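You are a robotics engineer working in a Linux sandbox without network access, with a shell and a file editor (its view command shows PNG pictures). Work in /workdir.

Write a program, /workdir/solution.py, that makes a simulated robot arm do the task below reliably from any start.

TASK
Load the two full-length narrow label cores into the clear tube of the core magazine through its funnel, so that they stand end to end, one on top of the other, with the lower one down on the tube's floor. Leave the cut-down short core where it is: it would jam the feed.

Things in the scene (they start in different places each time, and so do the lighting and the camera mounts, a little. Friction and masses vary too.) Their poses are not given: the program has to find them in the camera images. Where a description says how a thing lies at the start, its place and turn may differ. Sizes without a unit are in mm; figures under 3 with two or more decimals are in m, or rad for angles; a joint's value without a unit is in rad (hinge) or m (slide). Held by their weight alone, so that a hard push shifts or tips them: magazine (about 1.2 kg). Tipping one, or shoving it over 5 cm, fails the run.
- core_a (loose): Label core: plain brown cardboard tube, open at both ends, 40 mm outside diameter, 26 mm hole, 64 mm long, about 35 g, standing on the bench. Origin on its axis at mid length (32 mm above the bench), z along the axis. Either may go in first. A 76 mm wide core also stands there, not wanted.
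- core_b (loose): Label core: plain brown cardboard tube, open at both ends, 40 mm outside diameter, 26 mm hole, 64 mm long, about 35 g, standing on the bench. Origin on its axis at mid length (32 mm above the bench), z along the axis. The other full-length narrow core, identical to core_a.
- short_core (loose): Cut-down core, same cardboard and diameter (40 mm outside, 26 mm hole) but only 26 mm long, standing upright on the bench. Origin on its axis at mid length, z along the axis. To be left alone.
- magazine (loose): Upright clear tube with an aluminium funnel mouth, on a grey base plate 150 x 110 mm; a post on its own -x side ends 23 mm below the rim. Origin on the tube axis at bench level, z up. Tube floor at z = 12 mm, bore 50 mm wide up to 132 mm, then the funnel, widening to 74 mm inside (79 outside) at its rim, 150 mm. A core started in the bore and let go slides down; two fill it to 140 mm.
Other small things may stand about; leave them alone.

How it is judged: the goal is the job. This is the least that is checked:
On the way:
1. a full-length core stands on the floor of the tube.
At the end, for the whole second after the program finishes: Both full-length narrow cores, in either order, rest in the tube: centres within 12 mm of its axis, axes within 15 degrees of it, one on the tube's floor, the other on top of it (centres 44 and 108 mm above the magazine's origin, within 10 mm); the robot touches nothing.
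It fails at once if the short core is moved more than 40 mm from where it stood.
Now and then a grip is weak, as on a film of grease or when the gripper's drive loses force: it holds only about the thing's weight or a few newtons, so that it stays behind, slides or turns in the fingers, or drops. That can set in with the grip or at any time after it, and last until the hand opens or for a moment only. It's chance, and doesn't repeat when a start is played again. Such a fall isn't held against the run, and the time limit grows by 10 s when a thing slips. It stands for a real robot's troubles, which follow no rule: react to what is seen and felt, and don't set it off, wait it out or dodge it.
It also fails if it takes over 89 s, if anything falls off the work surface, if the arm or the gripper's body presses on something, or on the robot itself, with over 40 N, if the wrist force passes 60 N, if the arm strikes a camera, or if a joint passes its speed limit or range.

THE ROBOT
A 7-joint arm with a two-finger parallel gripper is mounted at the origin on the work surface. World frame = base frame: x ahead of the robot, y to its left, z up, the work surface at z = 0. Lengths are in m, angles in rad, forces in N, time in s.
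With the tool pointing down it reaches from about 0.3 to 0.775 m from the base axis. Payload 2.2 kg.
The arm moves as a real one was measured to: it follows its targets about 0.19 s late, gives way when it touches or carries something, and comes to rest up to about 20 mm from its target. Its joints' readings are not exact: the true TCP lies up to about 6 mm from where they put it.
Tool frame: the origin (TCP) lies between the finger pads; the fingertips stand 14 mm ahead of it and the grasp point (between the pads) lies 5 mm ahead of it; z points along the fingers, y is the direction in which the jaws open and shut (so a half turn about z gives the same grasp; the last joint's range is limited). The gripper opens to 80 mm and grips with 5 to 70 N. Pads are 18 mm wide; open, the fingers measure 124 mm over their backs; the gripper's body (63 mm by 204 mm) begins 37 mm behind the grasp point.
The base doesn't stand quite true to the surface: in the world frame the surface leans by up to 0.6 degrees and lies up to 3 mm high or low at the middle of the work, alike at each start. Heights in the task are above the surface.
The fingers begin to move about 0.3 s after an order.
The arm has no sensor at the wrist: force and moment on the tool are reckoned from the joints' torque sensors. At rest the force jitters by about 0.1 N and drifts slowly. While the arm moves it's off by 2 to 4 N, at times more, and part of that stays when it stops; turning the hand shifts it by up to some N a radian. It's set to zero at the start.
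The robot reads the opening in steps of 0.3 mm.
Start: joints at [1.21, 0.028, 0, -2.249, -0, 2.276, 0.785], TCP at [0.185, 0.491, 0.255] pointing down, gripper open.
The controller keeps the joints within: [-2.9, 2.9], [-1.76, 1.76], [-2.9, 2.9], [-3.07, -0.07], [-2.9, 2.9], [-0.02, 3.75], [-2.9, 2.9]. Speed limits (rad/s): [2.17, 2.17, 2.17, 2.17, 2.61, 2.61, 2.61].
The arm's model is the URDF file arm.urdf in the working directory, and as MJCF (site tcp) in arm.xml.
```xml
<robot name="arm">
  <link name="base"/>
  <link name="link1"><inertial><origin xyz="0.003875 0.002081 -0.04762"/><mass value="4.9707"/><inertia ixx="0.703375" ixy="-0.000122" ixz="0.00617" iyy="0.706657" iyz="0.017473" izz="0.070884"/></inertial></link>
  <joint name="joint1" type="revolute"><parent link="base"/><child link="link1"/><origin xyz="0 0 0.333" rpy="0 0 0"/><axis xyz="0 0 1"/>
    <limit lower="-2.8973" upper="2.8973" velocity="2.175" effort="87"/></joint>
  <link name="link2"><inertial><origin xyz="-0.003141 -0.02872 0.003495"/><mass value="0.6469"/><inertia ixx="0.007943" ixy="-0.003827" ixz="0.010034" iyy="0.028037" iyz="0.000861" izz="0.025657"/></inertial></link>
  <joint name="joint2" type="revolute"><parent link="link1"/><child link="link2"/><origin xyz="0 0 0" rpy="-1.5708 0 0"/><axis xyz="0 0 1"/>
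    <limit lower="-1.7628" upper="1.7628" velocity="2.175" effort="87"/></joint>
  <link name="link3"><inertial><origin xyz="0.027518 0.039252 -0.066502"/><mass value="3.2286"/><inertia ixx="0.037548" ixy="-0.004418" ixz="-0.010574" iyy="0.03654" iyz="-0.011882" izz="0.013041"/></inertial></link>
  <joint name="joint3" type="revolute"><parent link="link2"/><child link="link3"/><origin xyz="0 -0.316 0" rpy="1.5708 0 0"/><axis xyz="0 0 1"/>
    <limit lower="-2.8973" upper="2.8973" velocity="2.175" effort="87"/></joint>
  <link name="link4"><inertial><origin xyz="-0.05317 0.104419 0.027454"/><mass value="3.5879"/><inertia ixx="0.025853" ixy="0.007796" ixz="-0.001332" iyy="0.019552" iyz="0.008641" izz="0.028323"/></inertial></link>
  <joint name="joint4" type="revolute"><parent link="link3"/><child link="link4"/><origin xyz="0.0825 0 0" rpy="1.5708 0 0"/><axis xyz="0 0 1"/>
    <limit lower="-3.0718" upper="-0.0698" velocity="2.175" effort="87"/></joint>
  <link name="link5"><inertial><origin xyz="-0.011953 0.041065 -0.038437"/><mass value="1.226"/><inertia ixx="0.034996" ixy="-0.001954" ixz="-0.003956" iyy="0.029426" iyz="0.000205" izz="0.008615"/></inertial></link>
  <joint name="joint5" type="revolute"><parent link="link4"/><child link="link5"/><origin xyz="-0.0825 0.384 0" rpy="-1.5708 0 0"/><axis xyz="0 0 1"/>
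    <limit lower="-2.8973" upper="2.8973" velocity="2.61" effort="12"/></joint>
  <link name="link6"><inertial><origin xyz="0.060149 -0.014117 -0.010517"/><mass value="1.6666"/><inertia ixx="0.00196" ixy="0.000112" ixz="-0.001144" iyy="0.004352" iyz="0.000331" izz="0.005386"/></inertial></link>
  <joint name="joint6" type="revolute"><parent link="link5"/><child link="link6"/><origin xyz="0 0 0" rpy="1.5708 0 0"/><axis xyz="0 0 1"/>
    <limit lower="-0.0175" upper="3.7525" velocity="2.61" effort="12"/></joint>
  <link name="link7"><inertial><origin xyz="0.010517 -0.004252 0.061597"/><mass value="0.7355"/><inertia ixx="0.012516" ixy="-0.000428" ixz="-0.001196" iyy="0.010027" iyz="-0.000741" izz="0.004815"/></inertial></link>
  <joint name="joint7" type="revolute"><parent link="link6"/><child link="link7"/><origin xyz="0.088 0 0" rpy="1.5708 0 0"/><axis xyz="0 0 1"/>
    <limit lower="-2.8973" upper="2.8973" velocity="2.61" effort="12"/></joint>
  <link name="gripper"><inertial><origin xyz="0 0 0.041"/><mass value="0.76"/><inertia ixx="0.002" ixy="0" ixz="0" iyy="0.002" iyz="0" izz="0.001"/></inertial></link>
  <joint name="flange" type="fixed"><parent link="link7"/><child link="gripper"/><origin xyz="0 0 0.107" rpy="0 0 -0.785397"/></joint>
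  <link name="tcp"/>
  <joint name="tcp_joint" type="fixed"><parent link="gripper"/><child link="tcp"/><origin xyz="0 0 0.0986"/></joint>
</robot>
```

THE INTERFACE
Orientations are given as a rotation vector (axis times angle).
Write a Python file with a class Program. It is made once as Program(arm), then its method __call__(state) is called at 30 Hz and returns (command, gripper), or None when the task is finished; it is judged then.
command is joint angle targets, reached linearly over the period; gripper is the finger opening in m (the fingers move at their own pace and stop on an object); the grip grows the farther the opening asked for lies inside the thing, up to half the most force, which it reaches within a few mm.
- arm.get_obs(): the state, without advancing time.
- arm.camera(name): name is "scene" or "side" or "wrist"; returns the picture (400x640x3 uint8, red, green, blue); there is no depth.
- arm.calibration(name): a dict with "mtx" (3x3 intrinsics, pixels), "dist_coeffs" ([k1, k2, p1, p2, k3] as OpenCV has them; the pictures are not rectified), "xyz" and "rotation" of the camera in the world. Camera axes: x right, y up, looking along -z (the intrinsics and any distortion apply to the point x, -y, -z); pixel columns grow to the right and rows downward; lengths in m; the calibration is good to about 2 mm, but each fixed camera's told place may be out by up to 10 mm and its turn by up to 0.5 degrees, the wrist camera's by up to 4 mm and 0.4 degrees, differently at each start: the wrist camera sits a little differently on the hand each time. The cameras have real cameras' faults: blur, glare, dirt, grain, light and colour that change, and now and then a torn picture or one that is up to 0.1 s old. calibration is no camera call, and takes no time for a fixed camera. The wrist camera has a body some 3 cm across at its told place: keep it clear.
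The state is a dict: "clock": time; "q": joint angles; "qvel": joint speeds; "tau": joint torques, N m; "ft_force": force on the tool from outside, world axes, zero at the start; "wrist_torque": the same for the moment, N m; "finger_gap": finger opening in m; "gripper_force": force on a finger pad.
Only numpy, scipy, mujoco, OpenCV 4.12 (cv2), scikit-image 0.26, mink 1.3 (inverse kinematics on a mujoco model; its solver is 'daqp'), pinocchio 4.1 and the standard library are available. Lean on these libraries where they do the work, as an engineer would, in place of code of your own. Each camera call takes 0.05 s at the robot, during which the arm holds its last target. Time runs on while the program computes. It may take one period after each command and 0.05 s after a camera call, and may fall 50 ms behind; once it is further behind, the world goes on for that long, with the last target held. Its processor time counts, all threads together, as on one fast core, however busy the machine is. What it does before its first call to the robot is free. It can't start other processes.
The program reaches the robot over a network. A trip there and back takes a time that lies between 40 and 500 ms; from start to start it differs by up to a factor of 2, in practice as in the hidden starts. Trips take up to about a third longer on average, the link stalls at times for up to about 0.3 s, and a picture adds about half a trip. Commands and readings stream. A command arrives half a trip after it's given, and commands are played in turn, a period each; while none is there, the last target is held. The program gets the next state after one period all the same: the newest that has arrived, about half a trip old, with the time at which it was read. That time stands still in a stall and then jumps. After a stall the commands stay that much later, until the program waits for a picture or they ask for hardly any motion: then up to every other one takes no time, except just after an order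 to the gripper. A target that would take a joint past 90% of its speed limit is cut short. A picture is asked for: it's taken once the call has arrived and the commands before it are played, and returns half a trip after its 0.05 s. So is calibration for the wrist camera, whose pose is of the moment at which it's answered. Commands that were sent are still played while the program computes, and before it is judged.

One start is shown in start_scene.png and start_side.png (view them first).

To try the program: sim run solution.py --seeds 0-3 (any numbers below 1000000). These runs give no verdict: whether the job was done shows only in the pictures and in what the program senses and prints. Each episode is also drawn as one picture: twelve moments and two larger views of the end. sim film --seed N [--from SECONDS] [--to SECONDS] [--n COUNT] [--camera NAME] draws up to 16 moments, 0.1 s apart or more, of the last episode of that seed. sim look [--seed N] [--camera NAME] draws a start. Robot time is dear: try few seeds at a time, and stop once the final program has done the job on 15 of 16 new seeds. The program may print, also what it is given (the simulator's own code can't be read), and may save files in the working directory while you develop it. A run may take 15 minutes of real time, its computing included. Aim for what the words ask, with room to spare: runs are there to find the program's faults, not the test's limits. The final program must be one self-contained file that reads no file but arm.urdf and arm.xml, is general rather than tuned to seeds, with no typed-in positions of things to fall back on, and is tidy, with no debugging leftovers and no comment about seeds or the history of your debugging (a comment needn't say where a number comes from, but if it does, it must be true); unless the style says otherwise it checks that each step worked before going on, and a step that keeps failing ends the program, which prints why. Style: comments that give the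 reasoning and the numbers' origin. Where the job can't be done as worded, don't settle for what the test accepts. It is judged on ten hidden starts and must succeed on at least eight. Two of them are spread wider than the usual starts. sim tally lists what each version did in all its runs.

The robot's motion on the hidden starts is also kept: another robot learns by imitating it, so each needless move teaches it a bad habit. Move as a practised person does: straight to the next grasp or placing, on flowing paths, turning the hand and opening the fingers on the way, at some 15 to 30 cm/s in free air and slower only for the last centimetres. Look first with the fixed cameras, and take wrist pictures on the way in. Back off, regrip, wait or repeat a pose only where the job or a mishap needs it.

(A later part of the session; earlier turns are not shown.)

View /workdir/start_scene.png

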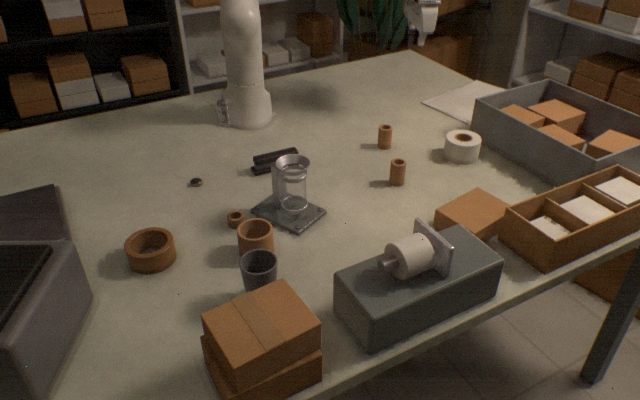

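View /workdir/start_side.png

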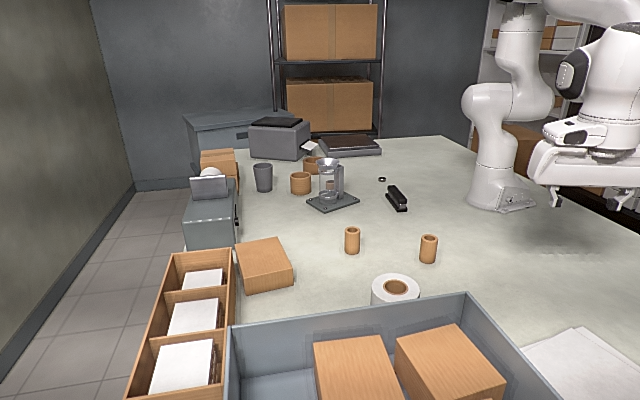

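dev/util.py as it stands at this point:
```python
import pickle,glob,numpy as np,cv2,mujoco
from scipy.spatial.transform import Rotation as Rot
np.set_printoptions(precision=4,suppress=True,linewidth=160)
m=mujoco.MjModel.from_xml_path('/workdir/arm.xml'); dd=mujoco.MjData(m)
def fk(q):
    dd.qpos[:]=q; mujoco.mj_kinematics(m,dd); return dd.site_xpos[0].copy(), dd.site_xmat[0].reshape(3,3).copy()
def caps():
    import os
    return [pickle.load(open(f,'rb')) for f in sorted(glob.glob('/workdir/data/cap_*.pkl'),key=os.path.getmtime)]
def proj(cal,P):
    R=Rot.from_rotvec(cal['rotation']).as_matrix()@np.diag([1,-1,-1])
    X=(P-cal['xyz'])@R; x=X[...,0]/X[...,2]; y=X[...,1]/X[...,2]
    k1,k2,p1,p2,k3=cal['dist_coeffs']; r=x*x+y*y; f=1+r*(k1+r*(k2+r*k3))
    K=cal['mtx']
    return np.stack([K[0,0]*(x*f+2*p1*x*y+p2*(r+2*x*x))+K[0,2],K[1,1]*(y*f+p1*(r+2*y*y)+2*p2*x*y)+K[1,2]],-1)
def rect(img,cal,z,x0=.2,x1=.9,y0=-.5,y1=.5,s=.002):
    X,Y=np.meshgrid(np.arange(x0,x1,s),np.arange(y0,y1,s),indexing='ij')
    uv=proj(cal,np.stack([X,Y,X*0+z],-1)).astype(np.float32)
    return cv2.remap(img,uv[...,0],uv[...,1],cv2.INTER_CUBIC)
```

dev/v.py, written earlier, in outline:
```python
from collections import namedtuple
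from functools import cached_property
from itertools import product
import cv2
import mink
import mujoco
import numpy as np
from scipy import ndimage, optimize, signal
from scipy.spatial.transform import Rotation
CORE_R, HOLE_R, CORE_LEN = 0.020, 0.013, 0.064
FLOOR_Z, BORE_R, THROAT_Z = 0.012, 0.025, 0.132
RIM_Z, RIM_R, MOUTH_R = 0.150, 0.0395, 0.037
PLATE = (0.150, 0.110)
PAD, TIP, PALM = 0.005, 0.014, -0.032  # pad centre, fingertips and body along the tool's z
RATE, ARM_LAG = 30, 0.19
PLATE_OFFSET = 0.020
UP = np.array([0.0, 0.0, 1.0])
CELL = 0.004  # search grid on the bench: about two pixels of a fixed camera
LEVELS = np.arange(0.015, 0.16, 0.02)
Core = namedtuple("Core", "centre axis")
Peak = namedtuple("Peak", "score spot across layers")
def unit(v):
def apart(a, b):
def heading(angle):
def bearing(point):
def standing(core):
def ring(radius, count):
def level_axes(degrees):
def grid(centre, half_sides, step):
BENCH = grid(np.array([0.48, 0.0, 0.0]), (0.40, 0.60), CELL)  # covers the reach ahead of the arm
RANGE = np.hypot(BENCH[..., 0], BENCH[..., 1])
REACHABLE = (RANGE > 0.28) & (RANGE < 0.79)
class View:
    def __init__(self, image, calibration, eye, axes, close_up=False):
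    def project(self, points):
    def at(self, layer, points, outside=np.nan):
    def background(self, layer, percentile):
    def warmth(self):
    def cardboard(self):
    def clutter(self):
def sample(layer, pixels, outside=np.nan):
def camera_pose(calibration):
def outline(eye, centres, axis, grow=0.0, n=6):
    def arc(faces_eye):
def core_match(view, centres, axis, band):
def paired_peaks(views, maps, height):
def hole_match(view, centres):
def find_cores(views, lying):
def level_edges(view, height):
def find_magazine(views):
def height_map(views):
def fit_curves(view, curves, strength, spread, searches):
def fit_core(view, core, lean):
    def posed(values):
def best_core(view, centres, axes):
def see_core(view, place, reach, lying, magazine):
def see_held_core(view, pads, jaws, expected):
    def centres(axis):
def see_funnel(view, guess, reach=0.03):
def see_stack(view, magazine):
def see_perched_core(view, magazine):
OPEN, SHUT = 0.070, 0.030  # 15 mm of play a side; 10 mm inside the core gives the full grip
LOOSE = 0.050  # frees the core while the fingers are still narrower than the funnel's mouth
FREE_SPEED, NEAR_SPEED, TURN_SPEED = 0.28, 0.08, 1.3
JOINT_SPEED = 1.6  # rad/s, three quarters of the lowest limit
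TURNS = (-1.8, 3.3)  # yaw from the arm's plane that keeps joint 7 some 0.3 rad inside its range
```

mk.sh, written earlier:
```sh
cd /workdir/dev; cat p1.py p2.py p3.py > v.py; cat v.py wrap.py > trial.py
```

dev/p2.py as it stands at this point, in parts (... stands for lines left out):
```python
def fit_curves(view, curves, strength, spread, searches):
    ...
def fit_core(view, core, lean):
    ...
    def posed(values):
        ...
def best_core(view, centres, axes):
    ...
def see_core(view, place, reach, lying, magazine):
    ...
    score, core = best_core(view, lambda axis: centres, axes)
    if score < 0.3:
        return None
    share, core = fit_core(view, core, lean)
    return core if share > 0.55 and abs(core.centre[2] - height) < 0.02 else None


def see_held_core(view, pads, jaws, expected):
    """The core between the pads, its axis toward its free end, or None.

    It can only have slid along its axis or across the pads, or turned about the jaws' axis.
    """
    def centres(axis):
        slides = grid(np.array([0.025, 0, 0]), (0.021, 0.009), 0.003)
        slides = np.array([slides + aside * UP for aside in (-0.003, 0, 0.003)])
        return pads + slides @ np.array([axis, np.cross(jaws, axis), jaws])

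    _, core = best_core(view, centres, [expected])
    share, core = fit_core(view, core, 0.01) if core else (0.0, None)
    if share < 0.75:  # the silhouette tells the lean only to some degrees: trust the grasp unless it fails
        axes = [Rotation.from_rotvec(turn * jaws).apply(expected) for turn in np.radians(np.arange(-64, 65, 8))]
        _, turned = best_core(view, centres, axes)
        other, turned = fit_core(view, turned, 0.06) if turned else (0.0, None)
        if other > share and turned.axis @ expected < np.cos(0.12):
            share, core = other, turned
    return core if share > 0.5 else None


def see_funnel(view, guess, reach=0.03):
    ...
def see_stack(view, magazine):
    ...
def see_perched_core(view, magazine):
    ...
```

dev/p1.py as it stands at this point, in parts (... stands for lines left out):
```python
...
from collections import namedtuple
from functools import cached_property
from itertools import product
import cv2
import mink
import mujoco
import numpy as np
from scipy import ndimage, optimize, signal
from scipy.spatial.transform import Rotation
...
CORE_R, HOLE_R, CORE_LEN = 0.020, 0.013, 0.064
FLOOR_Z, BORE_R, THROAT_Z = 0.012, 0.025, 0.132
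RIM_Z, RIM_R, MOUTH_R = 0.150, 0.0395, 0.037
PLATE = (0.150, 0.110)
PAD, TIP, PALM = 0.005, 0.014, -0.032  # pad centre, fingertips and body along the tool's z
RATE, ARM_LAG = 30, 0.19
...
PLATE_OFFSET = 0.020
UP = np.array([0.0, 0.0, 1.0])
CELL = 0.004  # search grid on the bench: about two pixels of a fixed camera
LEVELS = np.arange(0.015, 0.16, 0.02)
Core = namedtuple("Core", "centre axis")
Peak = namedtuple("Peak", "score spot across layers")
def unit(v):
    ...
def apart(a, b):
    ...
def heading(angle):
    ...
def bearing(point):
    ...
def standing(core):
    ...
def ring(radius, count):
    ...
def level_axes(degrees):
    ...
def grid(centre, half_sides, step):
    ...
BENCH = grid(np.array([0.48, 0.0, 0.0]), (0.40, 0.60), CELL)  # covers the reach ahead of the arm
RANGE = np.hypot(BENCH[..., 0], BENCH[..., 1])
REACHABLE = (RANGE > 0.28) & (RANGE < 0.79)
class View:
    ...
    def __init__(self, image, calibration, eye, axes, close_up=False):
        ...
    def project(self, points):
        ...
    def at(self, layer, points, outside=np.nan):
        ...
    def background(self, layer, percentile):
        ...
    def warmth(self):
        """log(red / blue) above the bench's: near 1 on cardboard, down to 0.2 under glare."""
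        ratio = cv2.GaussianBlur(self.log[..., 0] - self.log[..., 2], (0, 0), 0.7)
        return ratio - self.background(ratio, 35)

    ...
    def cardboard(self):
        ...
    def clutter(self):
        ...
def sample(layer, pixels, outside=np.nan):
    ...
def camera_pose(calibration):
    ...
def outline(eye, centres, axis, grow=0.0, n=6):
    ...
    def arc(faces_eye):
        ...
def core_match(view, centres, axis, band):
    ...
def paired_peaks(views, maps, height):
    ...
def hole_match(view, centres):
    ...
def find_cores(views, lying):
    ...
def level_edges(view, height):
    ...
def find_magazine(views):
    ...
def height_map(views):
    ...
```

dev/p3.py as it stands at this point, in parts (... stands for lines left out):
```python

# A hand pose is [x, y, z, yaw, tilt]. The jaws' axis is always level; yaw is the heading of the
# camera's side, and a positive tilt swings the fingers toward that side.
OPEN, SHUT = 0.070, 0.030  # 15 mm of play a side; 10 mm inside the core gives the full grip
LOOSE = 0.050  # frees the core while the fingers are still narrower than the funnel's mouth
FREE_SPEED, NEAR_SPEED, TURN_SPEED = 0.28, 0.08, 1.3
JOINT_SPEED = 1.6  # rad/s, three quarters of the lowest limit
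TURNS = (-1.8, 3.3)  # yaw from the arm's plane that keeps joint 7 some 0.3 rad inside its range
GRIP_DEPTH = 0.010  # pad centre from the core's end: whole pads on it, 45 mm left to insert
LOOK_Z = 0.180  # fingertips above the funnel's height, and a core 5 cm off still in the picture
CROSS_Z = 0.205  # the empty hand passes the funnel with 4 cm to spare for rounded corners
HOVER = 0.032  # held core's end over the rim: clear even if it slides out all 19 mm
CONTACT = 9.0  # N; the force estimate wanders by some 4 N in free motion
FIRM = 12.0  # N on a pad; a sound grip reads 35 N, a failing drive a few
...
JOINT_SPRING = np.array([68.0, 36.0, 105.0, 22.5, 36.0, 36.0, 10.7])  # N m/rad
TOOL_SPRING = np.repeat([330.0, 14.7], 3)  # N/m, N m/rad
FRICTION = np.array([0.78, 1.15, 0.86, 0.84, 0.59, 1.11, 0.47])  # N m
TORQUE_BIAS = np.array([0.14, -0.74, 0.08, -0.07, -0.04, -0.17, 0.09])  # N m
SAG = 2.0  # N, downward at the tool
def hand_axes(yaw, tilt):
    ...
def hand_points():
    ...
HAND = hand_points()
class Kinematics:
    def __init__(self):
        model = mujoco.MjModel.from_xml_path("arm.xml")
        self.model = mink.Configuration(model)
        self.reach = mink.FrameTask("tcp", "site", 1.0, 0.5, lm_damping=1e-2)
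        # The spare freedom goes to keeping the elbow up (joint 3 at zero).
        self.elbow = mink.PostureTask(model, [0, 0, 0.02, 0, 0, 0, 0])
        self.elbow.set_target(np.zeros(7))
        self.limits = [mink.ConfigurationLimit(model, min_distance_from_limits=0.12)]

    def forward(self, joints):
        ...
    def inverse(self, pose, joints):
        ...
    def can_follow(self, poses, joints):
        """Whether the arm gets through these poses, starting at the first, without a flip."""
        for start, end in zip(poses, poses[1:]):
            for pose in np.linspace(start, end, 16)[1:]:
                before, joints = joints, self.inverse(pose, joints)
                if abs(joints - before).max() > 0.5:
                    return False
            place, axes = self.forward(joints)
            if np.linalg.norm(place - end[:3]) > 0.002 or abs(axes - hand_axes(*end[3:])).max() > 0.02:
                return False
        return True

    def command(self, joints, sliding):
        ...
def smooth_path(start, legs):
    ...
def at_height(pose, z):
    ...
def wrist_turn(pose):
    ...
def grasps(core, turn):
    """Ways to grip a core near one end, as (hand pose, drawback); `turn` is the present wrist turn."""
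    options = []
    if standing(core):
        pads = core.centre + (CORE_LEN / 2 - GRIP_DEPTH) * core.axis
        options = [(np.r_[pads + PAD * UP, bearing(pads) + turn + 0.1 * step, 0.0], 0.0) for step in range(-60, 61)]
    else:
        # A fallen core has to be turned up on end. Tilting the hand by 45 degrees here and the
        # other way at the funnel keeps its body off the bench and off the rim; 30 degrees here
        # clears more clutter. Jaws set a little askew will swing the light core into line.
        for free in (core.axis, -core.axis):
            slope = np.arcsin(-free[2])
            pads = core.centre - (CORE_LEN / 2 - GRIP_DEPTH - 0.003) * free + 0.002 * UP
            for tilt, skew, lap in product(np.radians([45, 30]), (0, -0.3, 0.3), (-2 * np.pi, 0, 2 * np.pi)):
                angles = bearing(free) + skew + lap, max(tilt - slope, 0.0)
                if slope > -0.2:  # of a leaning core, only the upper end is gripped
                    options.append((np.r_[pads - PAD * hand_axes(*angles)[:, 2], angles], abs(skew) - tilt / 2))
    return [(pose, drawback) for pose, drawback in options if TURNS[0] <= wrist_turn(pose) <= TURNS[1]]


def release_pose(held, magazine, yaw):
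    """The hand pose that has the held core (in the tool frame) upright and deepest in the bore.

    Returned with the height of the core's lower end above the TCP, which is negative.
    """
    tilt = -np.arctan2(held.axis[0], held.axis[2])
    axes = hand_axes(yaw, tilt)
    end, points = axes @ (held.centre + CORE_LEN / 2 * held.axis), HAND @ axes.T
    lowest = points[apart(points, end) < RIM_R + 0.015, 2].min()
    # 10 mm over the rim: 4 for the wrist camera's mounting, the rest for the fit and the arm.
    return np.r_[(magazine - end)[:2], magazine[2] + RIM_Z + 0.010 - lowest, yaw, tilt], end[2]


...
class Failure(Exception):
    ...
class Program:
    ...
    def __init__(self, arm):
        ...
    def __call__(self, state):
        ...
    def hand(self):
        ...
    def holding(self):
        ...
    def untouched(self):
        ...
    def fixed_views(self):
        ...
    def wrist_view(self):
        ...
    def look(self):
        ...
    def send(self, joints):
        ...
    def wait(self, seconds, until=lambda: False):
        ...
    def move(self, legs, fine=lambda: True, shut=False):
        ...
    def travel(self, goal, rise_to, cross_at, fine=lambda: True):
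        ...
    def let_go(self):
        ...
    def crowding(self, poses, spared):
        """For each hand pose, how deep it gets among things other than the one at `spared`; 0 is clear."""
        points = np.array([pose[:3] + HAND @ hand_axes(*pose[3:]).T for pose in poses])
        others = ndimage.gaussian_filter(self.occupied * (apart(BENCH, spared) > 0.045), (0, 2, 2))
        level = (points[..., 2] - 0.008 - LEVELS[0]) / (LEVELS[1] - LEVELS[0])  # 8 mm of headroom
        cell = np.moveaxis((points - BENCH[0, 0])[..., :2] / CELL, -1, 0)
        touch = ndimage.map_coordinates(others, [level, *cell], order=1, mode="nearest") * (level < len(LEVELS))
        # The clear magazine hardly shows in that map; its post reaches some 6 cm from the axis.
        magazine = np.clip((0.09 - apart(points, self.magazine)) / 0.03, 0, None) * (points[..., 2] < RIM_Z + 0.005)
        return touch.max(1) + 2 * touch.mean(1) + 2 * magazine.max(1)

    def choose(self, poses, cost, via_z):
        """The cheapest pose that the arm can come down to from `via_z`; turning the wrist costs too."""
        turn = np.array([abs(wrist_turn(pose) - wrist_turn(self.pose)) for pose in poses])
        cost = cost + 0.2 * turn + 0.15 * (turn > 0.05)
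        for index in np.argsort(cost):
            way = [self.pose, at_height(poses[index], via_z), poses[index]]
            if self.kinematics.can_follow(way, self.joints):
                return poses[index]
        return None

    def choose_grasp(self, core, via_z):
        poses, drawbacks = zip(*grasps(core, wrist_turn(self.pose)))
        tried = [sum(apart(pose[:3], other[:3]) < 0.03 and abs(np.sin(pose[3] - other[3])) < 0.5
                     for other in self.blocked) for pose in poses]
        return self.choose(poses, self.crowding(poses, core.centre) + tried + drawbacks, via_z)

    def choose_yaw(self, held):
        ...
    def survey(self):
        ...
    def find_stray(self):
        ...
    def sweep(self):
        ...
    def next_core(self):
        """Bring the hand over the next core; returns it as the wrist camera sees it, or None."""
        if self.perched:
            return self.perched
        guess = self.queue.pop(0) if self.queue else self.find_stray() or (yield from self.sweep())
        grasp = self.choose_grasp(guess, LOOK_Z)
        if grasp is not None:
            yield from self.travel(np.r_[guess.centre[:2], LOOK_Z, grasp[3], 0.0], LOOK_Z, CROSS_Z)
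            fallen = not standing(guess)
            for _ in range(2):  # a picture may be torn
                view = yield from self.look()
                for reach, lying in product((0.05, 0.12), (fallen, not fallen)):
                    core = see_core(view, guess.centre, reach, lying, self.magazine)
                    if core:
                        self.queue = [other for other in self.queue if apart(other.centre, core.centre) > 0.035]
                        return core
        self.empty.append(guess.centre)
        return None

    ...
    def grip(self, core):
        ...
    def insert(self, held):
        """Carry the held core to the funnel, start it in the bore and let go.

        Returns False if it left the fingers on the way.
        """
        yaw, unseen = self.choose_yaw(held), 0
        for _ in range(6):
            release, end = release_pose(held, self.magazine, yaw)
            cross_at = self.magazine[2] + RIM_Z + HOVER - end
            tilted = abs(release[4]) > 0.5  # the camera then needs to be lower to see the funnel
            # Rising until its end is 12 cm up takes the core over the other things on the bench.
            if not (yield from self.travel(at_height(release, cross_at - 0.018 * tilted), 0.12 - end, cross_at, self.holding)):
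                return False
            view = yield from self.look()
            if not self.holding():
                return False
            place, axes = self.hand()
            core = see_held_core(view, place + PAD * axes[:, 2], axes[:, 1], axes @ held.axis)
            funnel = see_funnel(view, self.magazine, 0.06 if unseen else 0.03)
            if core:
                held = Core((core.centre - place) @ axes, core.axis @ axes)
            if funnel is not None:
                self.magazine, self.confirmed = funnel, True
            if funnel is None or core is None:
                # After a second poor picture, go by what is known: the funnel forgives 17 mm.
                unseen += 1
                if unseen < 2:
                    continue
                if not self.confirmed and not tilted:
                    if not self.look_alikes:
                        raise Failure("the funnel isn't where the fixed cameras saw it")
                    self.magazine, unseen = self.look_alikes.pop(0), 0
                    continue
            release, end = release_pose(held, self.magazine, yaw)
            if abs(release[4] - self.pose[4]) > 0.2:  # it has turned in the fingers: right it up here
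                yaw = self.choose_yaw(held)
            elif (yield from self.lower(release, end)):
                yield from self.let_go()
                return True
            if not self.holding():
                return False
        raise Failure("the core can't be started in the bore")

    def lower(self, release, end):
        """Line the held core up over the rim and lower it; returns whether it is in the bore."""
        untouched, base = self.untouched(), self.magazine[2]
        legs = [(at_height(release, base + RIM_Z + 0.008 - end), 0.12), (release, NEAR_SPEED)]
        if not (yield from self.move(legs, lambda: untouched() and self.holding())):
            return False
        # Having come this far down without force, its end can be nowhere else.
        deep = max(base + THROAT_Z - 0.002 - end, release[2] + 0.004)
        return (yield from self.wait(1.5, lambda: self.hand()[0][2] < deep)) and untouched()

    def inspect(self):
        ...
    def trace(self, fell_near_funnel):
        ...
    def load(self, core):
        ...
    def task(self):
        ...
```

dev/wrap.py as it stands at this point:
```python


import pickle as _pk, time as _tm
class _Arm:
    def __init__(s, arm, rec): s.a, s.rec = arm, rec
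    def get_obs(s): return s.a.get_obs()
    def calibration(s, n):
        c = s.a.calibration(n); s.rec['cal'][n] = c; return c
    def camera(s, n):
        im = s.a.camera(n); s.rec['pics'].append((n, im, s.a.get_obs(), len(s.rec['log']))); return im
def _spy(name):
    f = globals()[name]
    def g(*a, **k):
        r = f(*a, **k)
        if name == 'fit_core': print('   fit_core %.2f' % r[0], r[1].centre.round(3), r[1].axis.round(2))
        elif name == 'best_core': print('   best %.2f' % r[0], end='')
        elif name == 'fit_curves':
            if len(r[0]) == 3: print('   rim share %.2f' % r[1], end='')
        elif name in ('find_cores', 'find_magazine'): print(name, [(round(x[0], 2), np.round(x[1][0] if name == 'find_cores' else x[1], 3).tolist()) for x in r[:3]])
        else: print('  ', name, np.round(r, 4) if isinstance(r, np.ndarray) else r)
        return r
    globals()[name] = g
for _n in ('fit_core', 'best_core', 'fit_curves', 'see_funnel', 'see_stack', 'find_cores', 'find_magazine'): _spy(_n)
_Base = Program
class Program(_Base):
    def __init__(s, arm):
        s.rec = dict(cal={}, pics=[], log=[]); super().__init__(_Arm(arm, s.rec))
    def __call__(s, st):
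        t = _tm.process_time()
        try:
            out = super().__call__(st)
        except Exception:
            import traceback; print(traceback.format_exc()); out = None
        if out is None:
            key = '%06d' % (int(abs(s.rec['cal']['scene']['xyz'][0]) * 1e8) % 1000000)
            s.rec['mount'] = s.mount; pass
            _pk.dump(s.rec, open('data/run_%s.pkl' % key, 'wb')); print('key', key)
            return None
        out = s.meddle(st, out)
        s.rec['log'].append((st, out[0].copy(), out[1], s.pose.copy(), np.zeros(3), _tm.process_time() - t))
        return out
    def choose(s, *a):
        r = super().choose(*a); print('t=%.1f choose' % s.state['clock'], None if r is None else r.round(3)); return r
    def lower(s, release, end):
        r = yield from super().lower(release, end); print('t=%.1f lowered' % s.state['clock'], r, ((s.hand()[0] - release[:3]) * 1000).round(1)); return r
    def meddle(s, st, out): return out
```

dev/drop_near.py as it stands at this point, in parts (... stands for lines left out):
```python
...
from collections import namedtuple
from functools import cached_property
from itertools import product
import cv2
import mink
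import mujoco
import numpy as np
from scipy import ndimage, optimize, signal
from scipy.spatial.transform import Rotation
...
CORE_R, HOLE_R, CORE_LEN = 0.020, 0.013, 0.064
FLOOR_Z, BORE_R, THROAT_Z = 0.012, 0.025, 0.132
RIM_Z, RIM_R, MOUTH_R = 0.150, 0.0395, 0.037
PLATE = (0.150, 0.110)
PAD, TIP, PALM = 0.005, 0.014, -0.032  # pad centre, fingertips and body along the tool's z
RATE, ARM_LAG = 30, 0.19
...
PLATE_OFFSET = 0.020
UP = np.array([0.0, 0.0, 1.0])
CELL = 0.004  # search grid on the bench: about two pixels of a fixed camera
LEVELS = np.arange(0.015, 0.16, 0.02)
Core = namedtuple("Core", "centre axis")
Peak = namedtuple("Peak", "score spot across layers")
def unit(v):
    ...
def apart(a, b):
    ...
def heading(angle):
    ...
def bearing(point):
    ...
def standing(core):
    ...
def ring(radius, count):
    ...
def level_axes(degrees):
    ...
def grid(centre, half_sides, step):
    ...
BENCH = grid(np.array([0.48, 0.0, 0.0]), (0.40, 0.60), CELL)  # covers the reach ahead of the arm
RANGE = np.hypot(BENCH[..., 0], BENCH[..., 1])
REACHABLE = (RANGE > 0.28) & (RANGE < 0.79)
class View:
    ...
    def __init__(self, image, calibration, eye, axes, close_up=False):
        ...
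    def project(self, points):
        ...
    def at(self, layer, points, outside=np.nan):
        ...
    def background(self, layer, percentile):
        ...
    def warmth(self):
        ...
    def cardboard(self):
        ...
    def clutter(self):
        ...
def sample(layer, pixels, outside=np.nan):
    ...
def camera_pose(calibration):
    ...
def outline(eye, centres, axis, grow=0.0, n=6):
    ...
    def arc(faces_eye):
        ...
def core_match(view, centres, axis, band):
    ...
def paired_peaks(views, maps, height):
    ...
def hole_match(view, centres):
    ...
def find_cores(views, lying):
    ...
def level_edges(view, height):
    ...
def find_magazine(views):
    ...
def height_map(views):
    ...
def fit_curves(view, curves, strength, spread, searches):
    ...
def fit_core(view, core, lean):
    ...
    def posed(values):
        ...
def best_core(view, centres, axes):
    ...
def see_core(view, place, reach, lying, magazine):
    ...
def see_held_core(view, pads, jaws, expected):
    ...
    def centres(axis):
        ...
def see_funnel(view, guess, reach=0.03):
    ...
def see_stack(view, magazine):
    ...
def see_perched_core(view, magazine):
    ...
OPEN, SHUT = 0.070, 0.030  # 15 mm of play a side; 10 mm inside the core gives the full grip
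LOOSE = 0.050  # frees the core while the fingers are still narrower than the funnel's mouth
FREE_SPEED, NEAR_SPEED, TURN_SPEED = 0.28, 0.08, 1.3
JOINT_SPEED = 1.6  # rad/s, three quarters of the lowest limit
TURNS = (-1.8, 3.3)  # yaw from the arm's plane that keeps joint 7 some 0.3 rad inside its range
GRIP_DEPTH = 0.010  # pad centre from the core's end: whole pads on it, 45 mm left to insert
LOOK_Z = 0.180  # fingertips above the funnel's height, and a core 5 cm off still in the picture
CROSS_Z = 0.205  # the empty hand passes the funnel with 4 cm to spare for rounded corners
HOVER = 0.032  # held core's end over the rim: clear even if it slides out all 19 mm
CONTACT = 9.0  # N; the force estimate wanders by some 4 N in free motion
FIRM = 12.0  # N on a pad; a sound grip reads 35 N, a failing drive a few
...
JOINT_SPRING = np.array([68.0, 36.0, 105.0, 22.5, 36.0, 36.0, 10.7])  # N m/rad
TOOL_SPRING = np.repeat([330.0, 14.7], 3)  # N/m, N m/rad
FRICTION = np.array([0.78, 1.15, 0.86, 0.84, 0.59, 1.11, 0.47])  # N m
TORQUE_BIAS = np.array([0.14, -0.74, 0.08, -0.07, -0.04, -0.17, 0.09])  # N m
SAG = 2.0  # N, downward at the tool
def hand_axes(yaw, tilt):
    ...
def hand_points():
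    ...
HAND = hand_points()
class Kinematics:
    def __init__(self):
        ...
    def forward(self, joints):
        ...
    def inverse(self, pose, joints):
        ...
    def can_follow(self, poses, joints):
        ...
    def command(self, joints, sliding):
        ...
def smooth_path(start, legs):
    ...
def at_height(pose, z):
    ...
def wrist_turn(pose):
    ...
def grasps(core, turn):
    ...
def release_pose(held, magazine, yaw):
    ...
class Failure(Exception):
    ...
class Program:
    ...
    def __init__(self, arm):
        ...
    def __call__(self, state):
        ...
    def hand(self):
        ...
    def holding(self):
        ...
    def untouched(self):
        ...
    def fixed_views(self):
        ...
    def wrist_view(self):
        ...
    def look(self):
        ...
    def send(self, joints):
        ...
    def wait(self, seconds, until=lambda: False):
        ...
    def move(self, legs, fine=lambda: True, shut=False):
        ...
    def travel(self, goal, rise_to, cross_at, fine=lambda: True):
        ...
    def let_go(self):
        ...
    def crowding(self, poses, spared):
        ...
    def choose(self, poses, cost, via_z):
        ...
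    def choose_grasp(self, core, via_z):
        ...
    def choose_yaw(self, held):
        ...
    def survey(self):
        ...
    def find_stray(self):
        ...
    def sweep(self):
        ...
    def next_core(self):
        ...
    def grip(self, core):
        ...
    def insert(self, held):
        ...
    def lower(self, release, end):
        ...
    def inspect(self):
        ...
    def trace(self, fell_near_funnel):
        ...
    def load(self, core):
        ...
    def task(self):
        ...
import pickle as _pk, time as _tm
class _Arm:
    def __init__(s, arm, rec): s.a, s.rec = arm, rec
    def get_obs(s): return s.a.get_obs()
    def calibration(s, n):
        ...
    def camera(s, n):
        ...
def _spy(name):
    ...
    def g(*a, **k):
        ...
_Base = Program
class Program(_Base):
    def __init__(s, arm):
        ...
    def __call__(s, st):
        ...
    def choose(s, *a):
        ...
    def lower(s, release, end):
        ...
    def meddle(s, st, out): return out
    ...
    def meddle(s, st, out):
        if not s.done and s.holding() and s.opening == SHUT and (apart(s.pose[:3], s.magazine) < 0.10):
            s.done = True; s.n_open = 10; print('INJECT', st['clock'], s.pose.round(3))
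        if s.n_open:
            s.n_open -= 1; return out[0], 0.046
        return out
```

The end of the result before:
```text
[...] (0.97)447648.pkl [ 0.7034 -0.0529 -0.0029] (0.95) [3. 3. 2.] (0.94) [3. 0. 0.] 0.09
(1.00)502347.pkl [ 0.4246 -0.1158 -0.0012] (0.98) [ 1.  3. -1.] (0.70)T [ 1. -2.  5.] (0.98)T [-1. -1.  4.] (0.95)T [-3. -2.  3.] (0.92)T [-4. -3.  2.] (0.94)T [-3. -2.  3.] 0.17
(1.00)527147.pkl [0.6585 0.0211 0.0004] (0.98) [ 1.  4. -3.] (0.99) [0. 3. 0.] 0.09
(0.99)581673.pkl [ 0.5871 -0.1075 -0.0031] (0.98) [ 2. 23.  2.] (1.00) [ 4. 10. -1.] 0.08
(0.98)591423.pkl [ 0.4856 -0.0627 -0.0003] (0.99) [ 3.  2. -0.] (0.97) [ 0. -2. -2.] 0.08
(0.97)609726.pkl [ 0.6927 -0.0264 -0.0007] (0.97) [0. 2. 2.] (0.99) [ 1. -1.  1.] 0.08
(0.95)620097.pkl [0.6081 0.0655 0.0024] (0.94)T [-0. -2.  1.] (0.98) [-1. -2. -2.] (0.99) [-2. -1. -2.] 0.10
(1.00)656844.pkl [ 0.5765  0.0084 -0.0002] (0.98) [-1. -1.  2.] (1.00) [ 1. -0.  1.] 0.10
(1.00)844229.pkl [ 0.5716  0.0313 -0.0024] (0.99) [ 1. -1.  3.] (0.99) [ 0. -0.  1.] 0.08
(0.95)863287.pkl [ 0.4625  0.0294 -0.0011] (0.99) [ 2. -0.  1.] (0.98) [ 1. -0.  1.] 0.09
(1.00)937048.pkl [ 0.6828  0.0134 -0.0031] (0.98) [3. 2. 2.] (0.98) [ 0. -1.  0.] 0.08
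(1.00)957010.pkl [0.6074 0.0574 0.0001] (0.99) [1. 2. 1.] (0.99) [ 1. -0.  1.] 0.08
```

```bash
cd /workdir/dev; python - <<'E'
def rep(a,b):
    global s
    assert a in s,a
    s=s.replace(a,b)
s=open('p2.py').read()
rep("def see_held_core(view, pads, jaws, expected):","def see_held_core(view, pads, hand, expected):")
rep('''or turned about the jaws' axis.
    """
''','''or turned about the jaws' axis.
    """
    jaws = hand[:, 1]

''')
rep("""        axes = [Rotation.from_rotvec(turn * jaws).apply(expected) for turn in np.radians(np.arange(-64, 65, 8))]
""","""        axes = [np.cos(turn) * hand[:, 2] + np.sin(turn) * hand[:, 0] for turn in np.radians(np.arange(-32, 65, 8))]
""")
rep("""        if other > share and turned.axis @ expected < np.cos(0.12):""","""        if other > 0.75 and turned.axis @ expected < np.cos(0.12) and abs(turned.axis @ jaws) < 0.12:""")
open('p2.py','w').write(s)
s=open('p1.py').read()
rep("""        return ratio - self.background(ratio, 35)""","""        # The lower percentile takes over when a core and cartons fill most of the picture.
        return ratio - np.minimum(self.background(ratio, 35), self.background(ratio, 10) + 0.15)""")
open('p1.py','w').write(s)
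s=open('p3.py').read()
rep("axes[:, 1], axes @ held.axis)","axes, axes @ held.axis)")
rep("""    tilt = -np.arctan2(held.axis[0], held.axis[2])
""","""    tilt = np.clip(-np.arctan2(held.axis[0], held.axis[2]), -1.15, 0.7)  # more brings the wrist too low
""")
rep("touch.max(1) + 2 * touch.mean(1)","touch.max(1) + 5 * touch.mean(1)")
rep("+ tried + drawbacks","+ 3 * np.array(tried) + drawbacks")
rep("abs(np.sin(pose[3] - other[3])) < 0.5","hand_axes(*pose[3:])[:, 0] @ hand_axes(*other[3:])[:, 0] > 0.97")
rep("        yaw, unseen = self.choose_yaw(held), 0\n","        yaw, unseen, nudge = self.choose_yaw(held), 0, np.zeros(3)\n")
rep("""            release, end = release_pose(held, self.magazine, yaw)
            if abs(release[4] - self.pose[4]) > 0.2:  # it has turned in the fingers: right it up here
                yaw = self.choose_yaw(held)
            elif (yield from self.lower(release, end)):
                yield from self.let_go()
                return True
""","""            release, end = release_pose(held, self.magazine + nudge, yaw)
            free = self.force
            if abs(release[4] - self.pose[4]) > 0.2:  # it has turned in the fingers: right it up here
                yaw = self.choose_yaw(held)
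            elif (yield from self.lower(release, end)):
                yield from self.let_go()
                return True
            else:  # the funnel's slope pushes toward the bore: aim up to 5 mm further that way
                push = (self.force - free) * [1, 1, 0]
                nudge += 0.005 * push / max(np.linalg.norm(push), 4.0)
""")
rep("""        return (yield from self.wait(1.5, lambda: self.hand()[0][2] < deep)) and untouched()""","""        return (yield from self.wait(1.5, lambda: self.hand()[0][2] < deep or not untouched())) and untouched()""")
rep("""        grasp = self.choose_grasp(guess, LOOK_Z)
""","""        grasp = self.choose_grasp(guess, LOOK_Z)
""")
open('p3.py','w').write(s)
w=open('wrap.py').read()
w=w.replace("len(s.rec['log']))); return im","len(s.rec['log'])))\n        if SAVE: s.rec['mount'] = getattr(s.p, 'mount', None); _pk.dump(s.rec, open('data/last.pkl', 'wb'))\n        return im").replace("super().__init__(_Arm(arm, s.rec))","super().__init__(_Arm(arm, s.rec)); s.arm.p = s").replace("class _Arm:","SAVE = False\nclass _Arm:")
w=w.replace("    def choose(s, *a):\n","    def choose(s, *a):\n        if SAVE and a[0][0][4] > .1: print([(np.round(p[3:], 1).tolist(), round(float(c), 1)) for p, c in zip(a[0], a[1])])\n")
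open('wrap.py','w').write(w)
E
sh mk.sh "apart(s.pose[:3], s.magazine) < 0.10"; sed 's/^SAVE = False/SAVE = True/' drop.py > drop_near.py; cd ..; sim run dev/drop_near.py --seeds 17
```

```text
seed 17: ran (19.53 s, 0.63 s of it while the program computed)
  peaks (forces smoothed over 0.04 s; joint_speed as a share of its limit): {'wrist_N': 1.85, 'joint_speed': 0.51}
  printed:
    find_magazine [(1.54, [0.433, 0.083, 0.075]), (0.64, [0.784, 0.096, 0.075]), (0.6, [0.28, 0.6, 0.075])]
    find_cores [(1.42, [0.562, 0.328, 0.032]), (1.34, [0.509, -0.238, 0.032]), (0.27, [0.464, -0.429, 0.032])]
    t=0.0 choose [0.562 0.328 0.059 2.428 0.   ]
       best 0.79   fit_core 1.00 [0.564 0.33  0.032] [-0.  0.  1.]
    t=3.6 choose [0.564 0.33  0.059 2.429 0.   ]
    t=5.5 choose [0.433 0.082 0.174 2.088 0.003]
    INJECT 6.8083 [4.780e-01 1.680e-01 2.400e-01 2.207e+00 2.000e-03]
    The core slipped from the fingers; looking for it.
       rim share 0.94   see_funnel [ 0.4317  0.0835 -0.0022]
       see_stack 0
       best 0.00   rim share 0.99   see_funnel [ 0.4303  0.084  -0.0008]
       see_stack 0
       best 0.00find_cores [(1.56, [0.522, 0.26, 0.02]), (1.55, [0.505, -0.238, 0.02]), (1.33, [0.51, -0.237, 0.032])]
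    [([0.7, 0.8], 3.5), ([0.4, 0.8], 3.0), ([1.0, 0.8], 5.5), ([0.7, 0.5], 2.0), ([0.4, 0.5], 2.0), ([1.0, 0.5], 3.0), ([3.5, 0.8], 1.7), ([3.5, 0.5], 1.5)]
    t=10.1 choose [0.538 0.273 0.026 3.54  0.524]
       best 1.00   fit_core 1.00 [0.522 0.259 0.02 ] [ 0.76  0.65 -0.03]
    [([0.7, 0.8], 3.7), ([0.4, 0.8], 2.9), ([1.0, 0.8], 5.3), ([0.7, 0.5], 0.8), ([0.4, 0.5], 1.9), ([1.0, 0.5], 2.7), ([3.5, 0.8], 1.8), ([3.5, 0.6], 1.6)]
    t=13.1 choose [0.506 0.245 0.026 0.704 0.494]
    t=18.0 choose None
    Stopped with 0 of 2 cores loaded: the funnel is out of reach
    key 595948
seed 17 drawn, picture: /workdir/pics/film_46_17.png
1 run
```

```bash
cd /workdir/dev; python - <<'E'
from util import *
r=pickle.load(open('../data/run_595948.pkl','rb'))
for st,q,g,pose,_,t in r['log'][-130::10]: print('%.2f'%st['clock'],pose.round(3),q.round(2),(st['q']-q).round(2),st['ft_force'].round(0))
E
cat > t10.py <<'E'
from util import *
from v import *
import time
from multiprocessing import Pool
def ep(seed):
    rg=np.random.default_rng(seed); P=Program(None); q=np.array([1.21,.033,0,-2.249,0,2.276,.785]); P.joints=q; P.pose=np.r_[fk(q)[0],1.21,0]
    P.magazine=np.r_[rg.uniform(.42,.71),rg.uniform(-.15,.1),0]; P.occupied=np.zeros((len(LEVELS),)+BENCH.shape[:2],np.float32); info=dict(err=0,n=0,q5=0)
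    def run(g):
        for _ in g:
            p,R=fk(P.joints); info['n']+=1; info['q5']=max(info['q5'],abs(P.joints[4])); info['err']=max(info['err'],np.linalg.norm(p-P.pose[:3]))
    while True:
        c=np.r_[rg.uniform(.36,.68),rg.uniform(-.38,.38),.02]
        if apart(c,P.magazine)>.12 and apart(c,0*c)<.74: break
    core=Core(c,heading(rg.uniform(0,6.3)))
    run(P.travel(np.r_[c[:2],.22,bearing(c)+rg.uniform(-1,1),0],.2,.2)); info['n']=0
    t=time.process_time(); g=P.choose_grasp(core,LOOK_Z)
    if g is None: return seed,'nograsp',c,core.axis
    run(P.travel(np.r_[c[:2],LOOK_Z,g[3],0],LOOK_Z,CROSS_Z)); g=P.choose_grasp(core,LOOK_Z)
    if g is None: return seed,'nograsp2',c,core.axis
    run(P.move([(at_height(g,LOOK_Z),.28),(g,.15)])); qg=P.joints.copy(); R=hand_axes(*g[3:]); a=unit(core.axis@R*[1,0,1]); held=Core((c-g[:3])@R*[1,0,1],a*np.sign(a[0]+a[2]))
    try: yaw=P.choose_yaw(held)
    except Failure: return seed,'noyaw',g,qg
    rel,end=release_pose(held,P.magazine,yaw); run(P.travel(at_height(rel,.17-end),.12-end,.18-end)); run(P.move([(rel,.1)])); qr=P.joints.copy(); e=np.linalg.norm(fk(qr)[0]-rel[:3])
    run(P.travel(np.r_[P.magazine+.245*UP,yaw,0],.22,.22)); 
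    ok=abs(P.joints[4])<.3 and e<.002 and np.linalg.norm(fk(P.joints)[0]-P.pose[:3])<.002
    return seed,'ok' if ok and info['err']<.02 else 'bad',info,qg,qr,P.joints,time.process_time()-t
if __name__=='__main__':
  with Pool(4) as Pl: R=Pl.map(ep,range(120))
  import collections; print(collections.Counter(r[1] for r in R)); print('mean frames',np.mean([r[2]['n'] for r in R if r[1]=='ok']),'cpu',np.max([r[-1] for r in R if r[1]=='ok']))
  for r in [r for r in R if r[1]!='ok'][:14]: print(*r)
E
OMP_NUM_THREADS=1 python t10.py
```

```text
13.72 [0.519 0.258 0.18  3.134 0.071] [ 0.45  0.32 -0.   -2.03  0.05  2.27 -1.91] [ 0.01 -0.02  0.   -0.06 -0.05  0.11 -0.35] [-1. -3. -0.]
14.07 [0.517 0.256 0.18  2.707 0.145] [ 0.43  0.32 -0.   -2.02  0.15  2.23 -1.57] [ 0.03 -0.01  0.   -0.04 -0.12  0.09 -0.43] [-1. -2. -1.]
14.39 [0.515 0.253 0.18  2.28  0.219] [ 0.41  0.28  0.   -2.1   0.29  2.31 -1.26] [ 0.03  0.04  0.    0.05 -0.18 -0.04 -0.42] [0. 1. 1.]
14.73 [0.512 0.251 0.18  1.853 0.294] [ 0.4   0.24  0.   -2.18  0.45  2.42 -0.98] [ 0.02  0.08 -0.    0.13 -0.21 -0.15 -0.38] [0. 3. 1.]
15.07 [0.51  0.249 0.18  1.427 0.368] [ 0.43  0.19 -0.   -2.28  0.63  2.61 -0.72] [-0.03  0.1   0.    0.18 -0.24 -0.25 -0.37] [0. 1. 0.]
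15.38 [0.508 0.246 0.18  1.    0.442] [ 0.49  0.16  0.   -2.38  0.82  2.87 -0.47] [-0.09  0.1   0.    0.19 -0.3  -0.38 -0.41] [1. 0. 1.]
15.73 [0.506 0.245 0.156 0.715 0.492] [ 0.56  0.26  0.01 -2.35  1.11  3.08 -0.46] [-0.12 -0.04 -0.01  0.05 -0.38 -0.34 -0.16] [-0.  1.  2.]
16.07 [0.506 0.245 0.121 0.704 0.494] [ 0.59  0.36  0.   -2.27  1.41  3.1  -0.73] [-0.06 -0.14  0.   -0.09 -0.46 -0.11  0.31] [-0. -1.  4.]
16.41 [0.506 0.245 0.079 0.704 0.494] [ 0.58  0.49 -0.01 -2.17  1.76  3.06 -1.09] [-0.01 -0.19  0.01 -0.17 -0.49  0.01  0.49] [2. 2. 3.]
16.72 [0.506 0.245 0.051 0.704 0.494] [ 0.57  0.56 -0.01 -2.1   1.93  3.06 -1.27] [ 0.01 -0.17  0.01 -0.15 -0.35  0.02  0.36] [3. 0. 4.]
17.07 [0.506 0.245 0.029 0.704 0.494] [ 0.56  0.62 -0.   -2.06  2.05  3.05 -1.4 ] [ 0.02 -0.1   0.   -0.1  -0.21  0.02  0.23] [0. 1. 2.]
17.39 [0.506 0.245 0.026 0.704 0.494] [ 0.56  0.63  0.   -2.05  2.07  3.05 -1.41] [ 0.01 -0.04  0.   -0.05 -0.08  0.02  0.09] [1. 1. 1.]
17.73 [0.506 0.245 0.026 0.704 0.494] [ 0.56  0.63  0.   -2.05  2.07  3.05 -1.41] [ 0.01  0.    0.   -0.01 -0.03  0.02  0.03] [-1.  3.  1.]
Counter({'ok': 105, 'noyaw': 14, 'bad': 1})
mean frames 291.2 cpu 0.3325656110000006
0 noyaw [ 0.3645 -0.3477  0.0263 -1.1596  0.5236] [-1.7874  0.7989  0.9055 -2.353  -2.1278  2.4673  2.7773]
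3 noyaw [0.5983 0.0511 0.0263 0.293  0.5236] [ 0.2039  0.697  -0.     -1.9426  1.9911  3.0928 -1.2833]
12 noyaw [ 0.4079 -0.2264  0.0263 -0.9373  0.5236] [-1.7214  0.8941  1.0425 -2.4827 -2.1992  2.3114  2.7773]
27 noyaw [ 0.3789 -0.1261  0.0263 -0.1166  0.5236] [-0.2407  0.3694 -0.0463 -2.5162  2.7773  2.8624 -2.1418]
45 noyaw [0.5829 0.2353 0.0263 0.0728 0.5236] [ 0.2786  0.728  -0.     -1.9112 -1.6869  3.0386  2.6517]
46 noyaw [ 0.4272  0.1002  0.0263 -0.0988  0.5236] [-1.0173  0.828   1.0212 -2.5504 -2.2848  2.3973  2.7773]
51 bad {'err': np.float64(0.027933513074151012), 'n': 321, 'q5': np.float64(1.1604660420392396)} [ 0.6102  0.7654 -0.6578 -2.495   0.8086  3.2483  1.4248] [-0.3531  1.0145 -0.     -1.0385  0.8749  1.4351  1.6883] [-0.1052  0.5373 -0.     -1.5334 -0.      2.0707  2.105 ] 0.21205524199999992
57 noyaw [ 0.4665 -0.252   0.0263 -0.4375  0.5236] [-0.395   0.5998 -0.0412 -2.0608  2.7773  3.0965 -1.9732]
58 noyaw [ 0.4248 -0.2046  0.0263 -0.6546  0.5236] [-1.4771  0.7128  0.8435 -2.4173 -2.2894  2.6235  2.7773]
74 noyaw [0.5558 0.1195 0.0255 0.4169 0.7854] [ 0.2164  0.6024 -0.     -2.1111  2.7456  2.7678 -2.1278]
99 noyaw [0.5078 0.3445 0.0263 0.7323 0.5236] [ 0.7275  0.7302 -0.     -1.8889  1.9744  3.139  -1.1932]
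104 noyaw [ 0.4138 -0.2696  0.0263 -0.7787  0.5236] [-1.4947  0.6941  0.7588 -2.3421 -2.2494  2.6842  2.7773]
107 noyaw [ 0.4994  0.1795  0.0263 -0.0472  0.5236] [-0.524   0.7477  0.7766 -2.2588 -2.0608  2.5682  2.7773]
110 noyaw [0.4172 0.277  0.0263 0.4334 0.5236] [-0.2656  0.6765  0.6942 -2.306  -2.27    2.7501  2.7773]
```

```bash
cd /workdir/dev; python - <<'E'
def rep(a,b):
    global s
    assert a in s,a
    s=s.replace(a,b)
s=open('p3.py').read()
rep("""        # The spare freedom goes to keeping the elbow up (joint 3 at zero).
        self.elbow = mink.PostureTask(model, [0, 0, 0.02, 0, 0, 0, 0])""","""        # The spare freedom goes to keeping the elbow up (joint 3 at zero) and, when the hand tilts,
        # to keeping joint 5 near zero, so that the wrist can straighten without flipping over.
        self.elbow = mink.PostureTask(model, [0, 0, 0.02, 0, 0.03, 0, 0])""")
rep("if abs(joints - before).max() > 0.5:","if abs(joints - before).max() > 0.5 or abs(joints[4]) > 1.6:")
rep("way = [self.pose, at_height(poses[index], via_z), poses[index]]","way = [self.pose, at_height(self.pose, max(self.pose[2], LOOK_Z)), at_height(poses[index], via_z), poses[index]]")
open('p3.py','w').write(s)
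E
sh mk.sh; cp v.py v0.py; sed -i "s/np.max(\[r\[-1\] for r in R if r\[1\]=='ok'\]))/np.max([r[-1] for r in R if r[1]=='ok']),'err',np.max([r[2]['err'] for r in R if r[1]=='ok']))/; s/\[:14\]/[:4]/" t10.py; for w in "0.02, 0, 0," "0.02, 0, 0.02," "0.01, 0, 0.02," "0.01, 0, 0.03,"; do echo "== $w"; sed "s/0.02, 0, 0.03,/$w/" v0.py > v.py; OMP_NUM_THREADS=1 python t10.py; done
```

```text
== 0.02, 0, 0,
Counter({'ok': 112, 'nograsp': 5, 'noyaw': 3})
mean frames 291.70535714285717 cpu 0.40566676899999976 err 0.008535422645696712
25 nograsp [ 0.3606 -0.2333  0.02  ] [ 0.9992 -0.0407  0.    ]
35 nograsp [ 0.391  -0.3793  0.02  ] [-0.9594  0.282   0.    ]
47 noyaw [ 0.488  -0.2964  0.0263 -0.492   0.5236] [-0.4568  0.6783 -0.0053 -1.9186  2.6078  3.1664 -1.794 ]
51 noyaw [ 0.4364 -0.1899  0.0263 -1.3301  0.5236] [ 0.6102  0.7654 -0.6578 -2.495   0.8086  3.2483  1.4248]
== 0.02, 0, 0.02,
Counter({'ok': 92, 'noyaw': 19, 'nograsp': 9})
mean frames 285.80434782608694 cpu 0.4319202630000003 err 0.008547243510553807
1 noyaw [0.4148 0.3202 0.0255 1.9645 0.7854] [-0.5189  0.9816  0.9238 -2.2804  0.1222  2.816  -1.1086]
5 noyaw [ 0.505  -0.1706  0.0263  0.6398  0.5236] [-1.2445  0.7845  0.7563 -2.3691 -0.0257  3.1335 -0.5196]
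8 noyaw [ 0.4466  0.2342  0.0263 -0.5028  0.5236] [ 1.4659  0.7662 -0.7811 -2.4559  0.0664  3.1663  2.096 ]
15 noyaw [ 0.45   -0.3559  0.0255  0.4595  0.7854] [-1.7834  1.0593  0.9241 -2.1907  0.0628  2.9426 -0.9165]
== 0.01, 0, 0.02,
Counter({'ok': 104, 'bad': 12, 'nograsp': 3, 'nograsp2': 1})
mean frames 289.65384615384613 cpu 0.3490931460000004 err 0.01975682963130489
29 bad {'err': np.float64(0.04145408894985069), 'n': 324, 'q5': np.float64(0.5997783547521822)} [-1.5443  1.0471  0.9389 -2.2635  0.0123  2.9274 -0.9317] [ 0.6291  0.2154 -0.4451 -2.2907 -0.5603  1.9197  0.1819] [-0.0542 -0.2113  0.0003 -2.5538  0.0001  2.3426 -0.3932] 0.21714632299999992
30 bad {'err': np.float64(0.004462219680531725), 'n': 337, 'q5': np.float64(0.8257735381990741)} [-1.4615 -0.9026  2.1731 -2.556   0.1245  2.6848  2.7773] [-1.6249  0.7445  1.3149 -2.3566  0.0694  2.3794  2.0869] [-1.8409  0.2267  1.7663 -2.3614 -0.2974  2.2928  2.5911] 0.19770813599999992
32 bad {'err': np.float64(0.045059900403969046), 'n': 302, 'q5': np.float64(0.7886819500257484)} [-1.5157  0.9489  0.914  -2.2822  0.0517  2.6532 -1.1937] [ 1.0696  0.2621 -0.8509 -2.3454 -0.6664  2.142  -0.0133] [ 1.8902  0.3285 -1.9156 -2.4336  0.4087  2.2751 -1.0188] 0.1934849390000002
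34 bad {'err': np.float64(0.049410063753169406), 'n': 317, 'q5': np.float64(0.6009400086795763)} [ 1.6114  1.0502 -0.9373 -2.252  -0.0132  2.9264  2.4974] [-0.4731  0.1906  0.39   -2.3153  0.5742  1.9137  1.3676] [ 0.1604 -0.2368 -0.0003 -2.5802 -0.0001  2.3433  1.9599] 0.21529554500000003
== 0.01, 0, 0.03,
Counter({'ok': 101, 'bad': 11, 'noyaw': 4, 'nograsp': 2, 'nograsp2': 2})
mean frames 294.8217821782178 cpu 0.37446252300000005 err 0.01359546648683455
8 noyaw [ 0.4463  0.2355  0.0255 -0.8028  0.7854] [ 1.7401  1.0042 -0.9492 -2.3536 -0.0066  2.8643  2.6   ]
11 bad {'err': np.float64(0.011349426038057369), 'n': 291, 'q5': np.float64(0.6636818030467305)} [-1.438   1.1375  0.7987 -1.638   0.0512  2.3488 -1.1161] [ 1.4752  0.6987 -1.304  -2.33   -0.0478  2.1801 -0.3487] [ 2.0188  0.2767 -2.0771 -2.4657  0.3242  2.3006 -0.7966] 0.16352218400000007
30 bad {'err': np.float64(0.030125971075612493), 'n': 369, 'q5': np.float64(0.7956071484047182)} [-1.4621 -0.902   2.1729 -2.556   0.1234  2.6849  2.7773] [-1.6354  0.772   1.3233 -2.3571  0.0282  2.3807  2.1168] [-1.8889  0.1726  1.8103 -2.3623 -0.2255  2.3062  2.5385] 0.2231690719999999
32 bad {'err': np.float64(0.04081064234330949), 'n': 295, 'q5': np.float64(0.46706096945436126)} [-1.5267  0.9606  0.9206 -2.2824  0.0222  2.6537 -1.1729] [-1.5436 -0.789   1.7778 -2.3909  0.0307  2.3158 -0.5218] [-0.0156 -0.1199  0.0007 -2.4544  0.0001  2.3345 -0.7168] 0.14798815700000012
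```

```bash
cd /workdir/dev; python - <<'E'
def rep(a,b):
    global s
    assert a in s,a
    s=s.replace(a,b)
s=open('p3.py').read()
rep("""        # The spare freedom goes to keeping the elbow up (joint 3 at zero) and, when the hand tilts,
        # to keeping joint 5 near zero, so that the wrist can straighten without flipping over.
        self.elbow = mink.PostureTask(model, [0, 0, 0.02, 0, 0.03, 0, 0])""","""        # The spare freedom goes to keeping the elbow up (joint 3 at zero).
        self.elbow = mink.PostureTask(model, [0, 0, 0.02, 0, 0, 0, 0])""")
rep('''        """Whether the arm gets through these poses, starting at the first, without a flip."""''','''        """Whether the arm gets through these poses, starting at the first.

        A hand tilted outward can straighten the wrist, which then flips over (joint 5) or throws
        the elbow out (joint 3), and may not find its way back. Such ways are refused.
        """''')
rep("""            for pose in np.linspace(start, end, 16)[1:]:
                before, joints = joints, self.inverse(pose, joints)
                if abs(joints - before).max() > 0.5 or abs(joints[4]) > 1.6:""","""            steps = int(np.linalg.norm((end - start) / [0.02, 0.02, 0.02, 0.15, 0.1])) + 3
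            for pose in np.linspace(start, end, steps)[1:]:
                joints = self.inverse(pose, joints)
                if abs(joints[2]) > 0.4 or abs(joints[4]) > 1.6:""")
rep("TURNS = (-1.8, 3.3)  # yaw from the arm's plane that keeps joint 7 some 0.3 rad inside its range","TURNS = (-1.9, 3.5)  # yaw from the arm's plane that keeps joint 7 some 0.2 rad inside its range")
rep("np.radians([45, 30])","np.radians([45, 35, 25])")
rep("""keeps its body off the bench and off the rim; 30 degrees here
        # clears more clutter.""","""keeps its body off the bench and off the rim; less tilt here
        # clears more clutter.""")
open('p3.py','w').write(s)
E
sh mk.sh; sed -i 's/range(120)/range(240)/; s/\[:4\]/[:12]/' t10.py; OMP_NUM_THREADS=1 python t10.py
```

```text
Counter({'ok': 238, 'noyaw': 2})
mean frames 287.24789915966386 cpu 0.3846099040000013 err 0.008535422645696712
53 noyaw [0.4493 0.3162 0.0265 0.6604 0.4363] [ 0.7665  0.6427 -0.0005 -2.0369  2.1311  3.1939 -1.2503]
57 noyaw [ 0.4669 -0.2522  0.0265 -0.4375  0.4363] [-0.3617  0.6161 -0.002  -2.061   2.34    3.1837 -1.4873]
```

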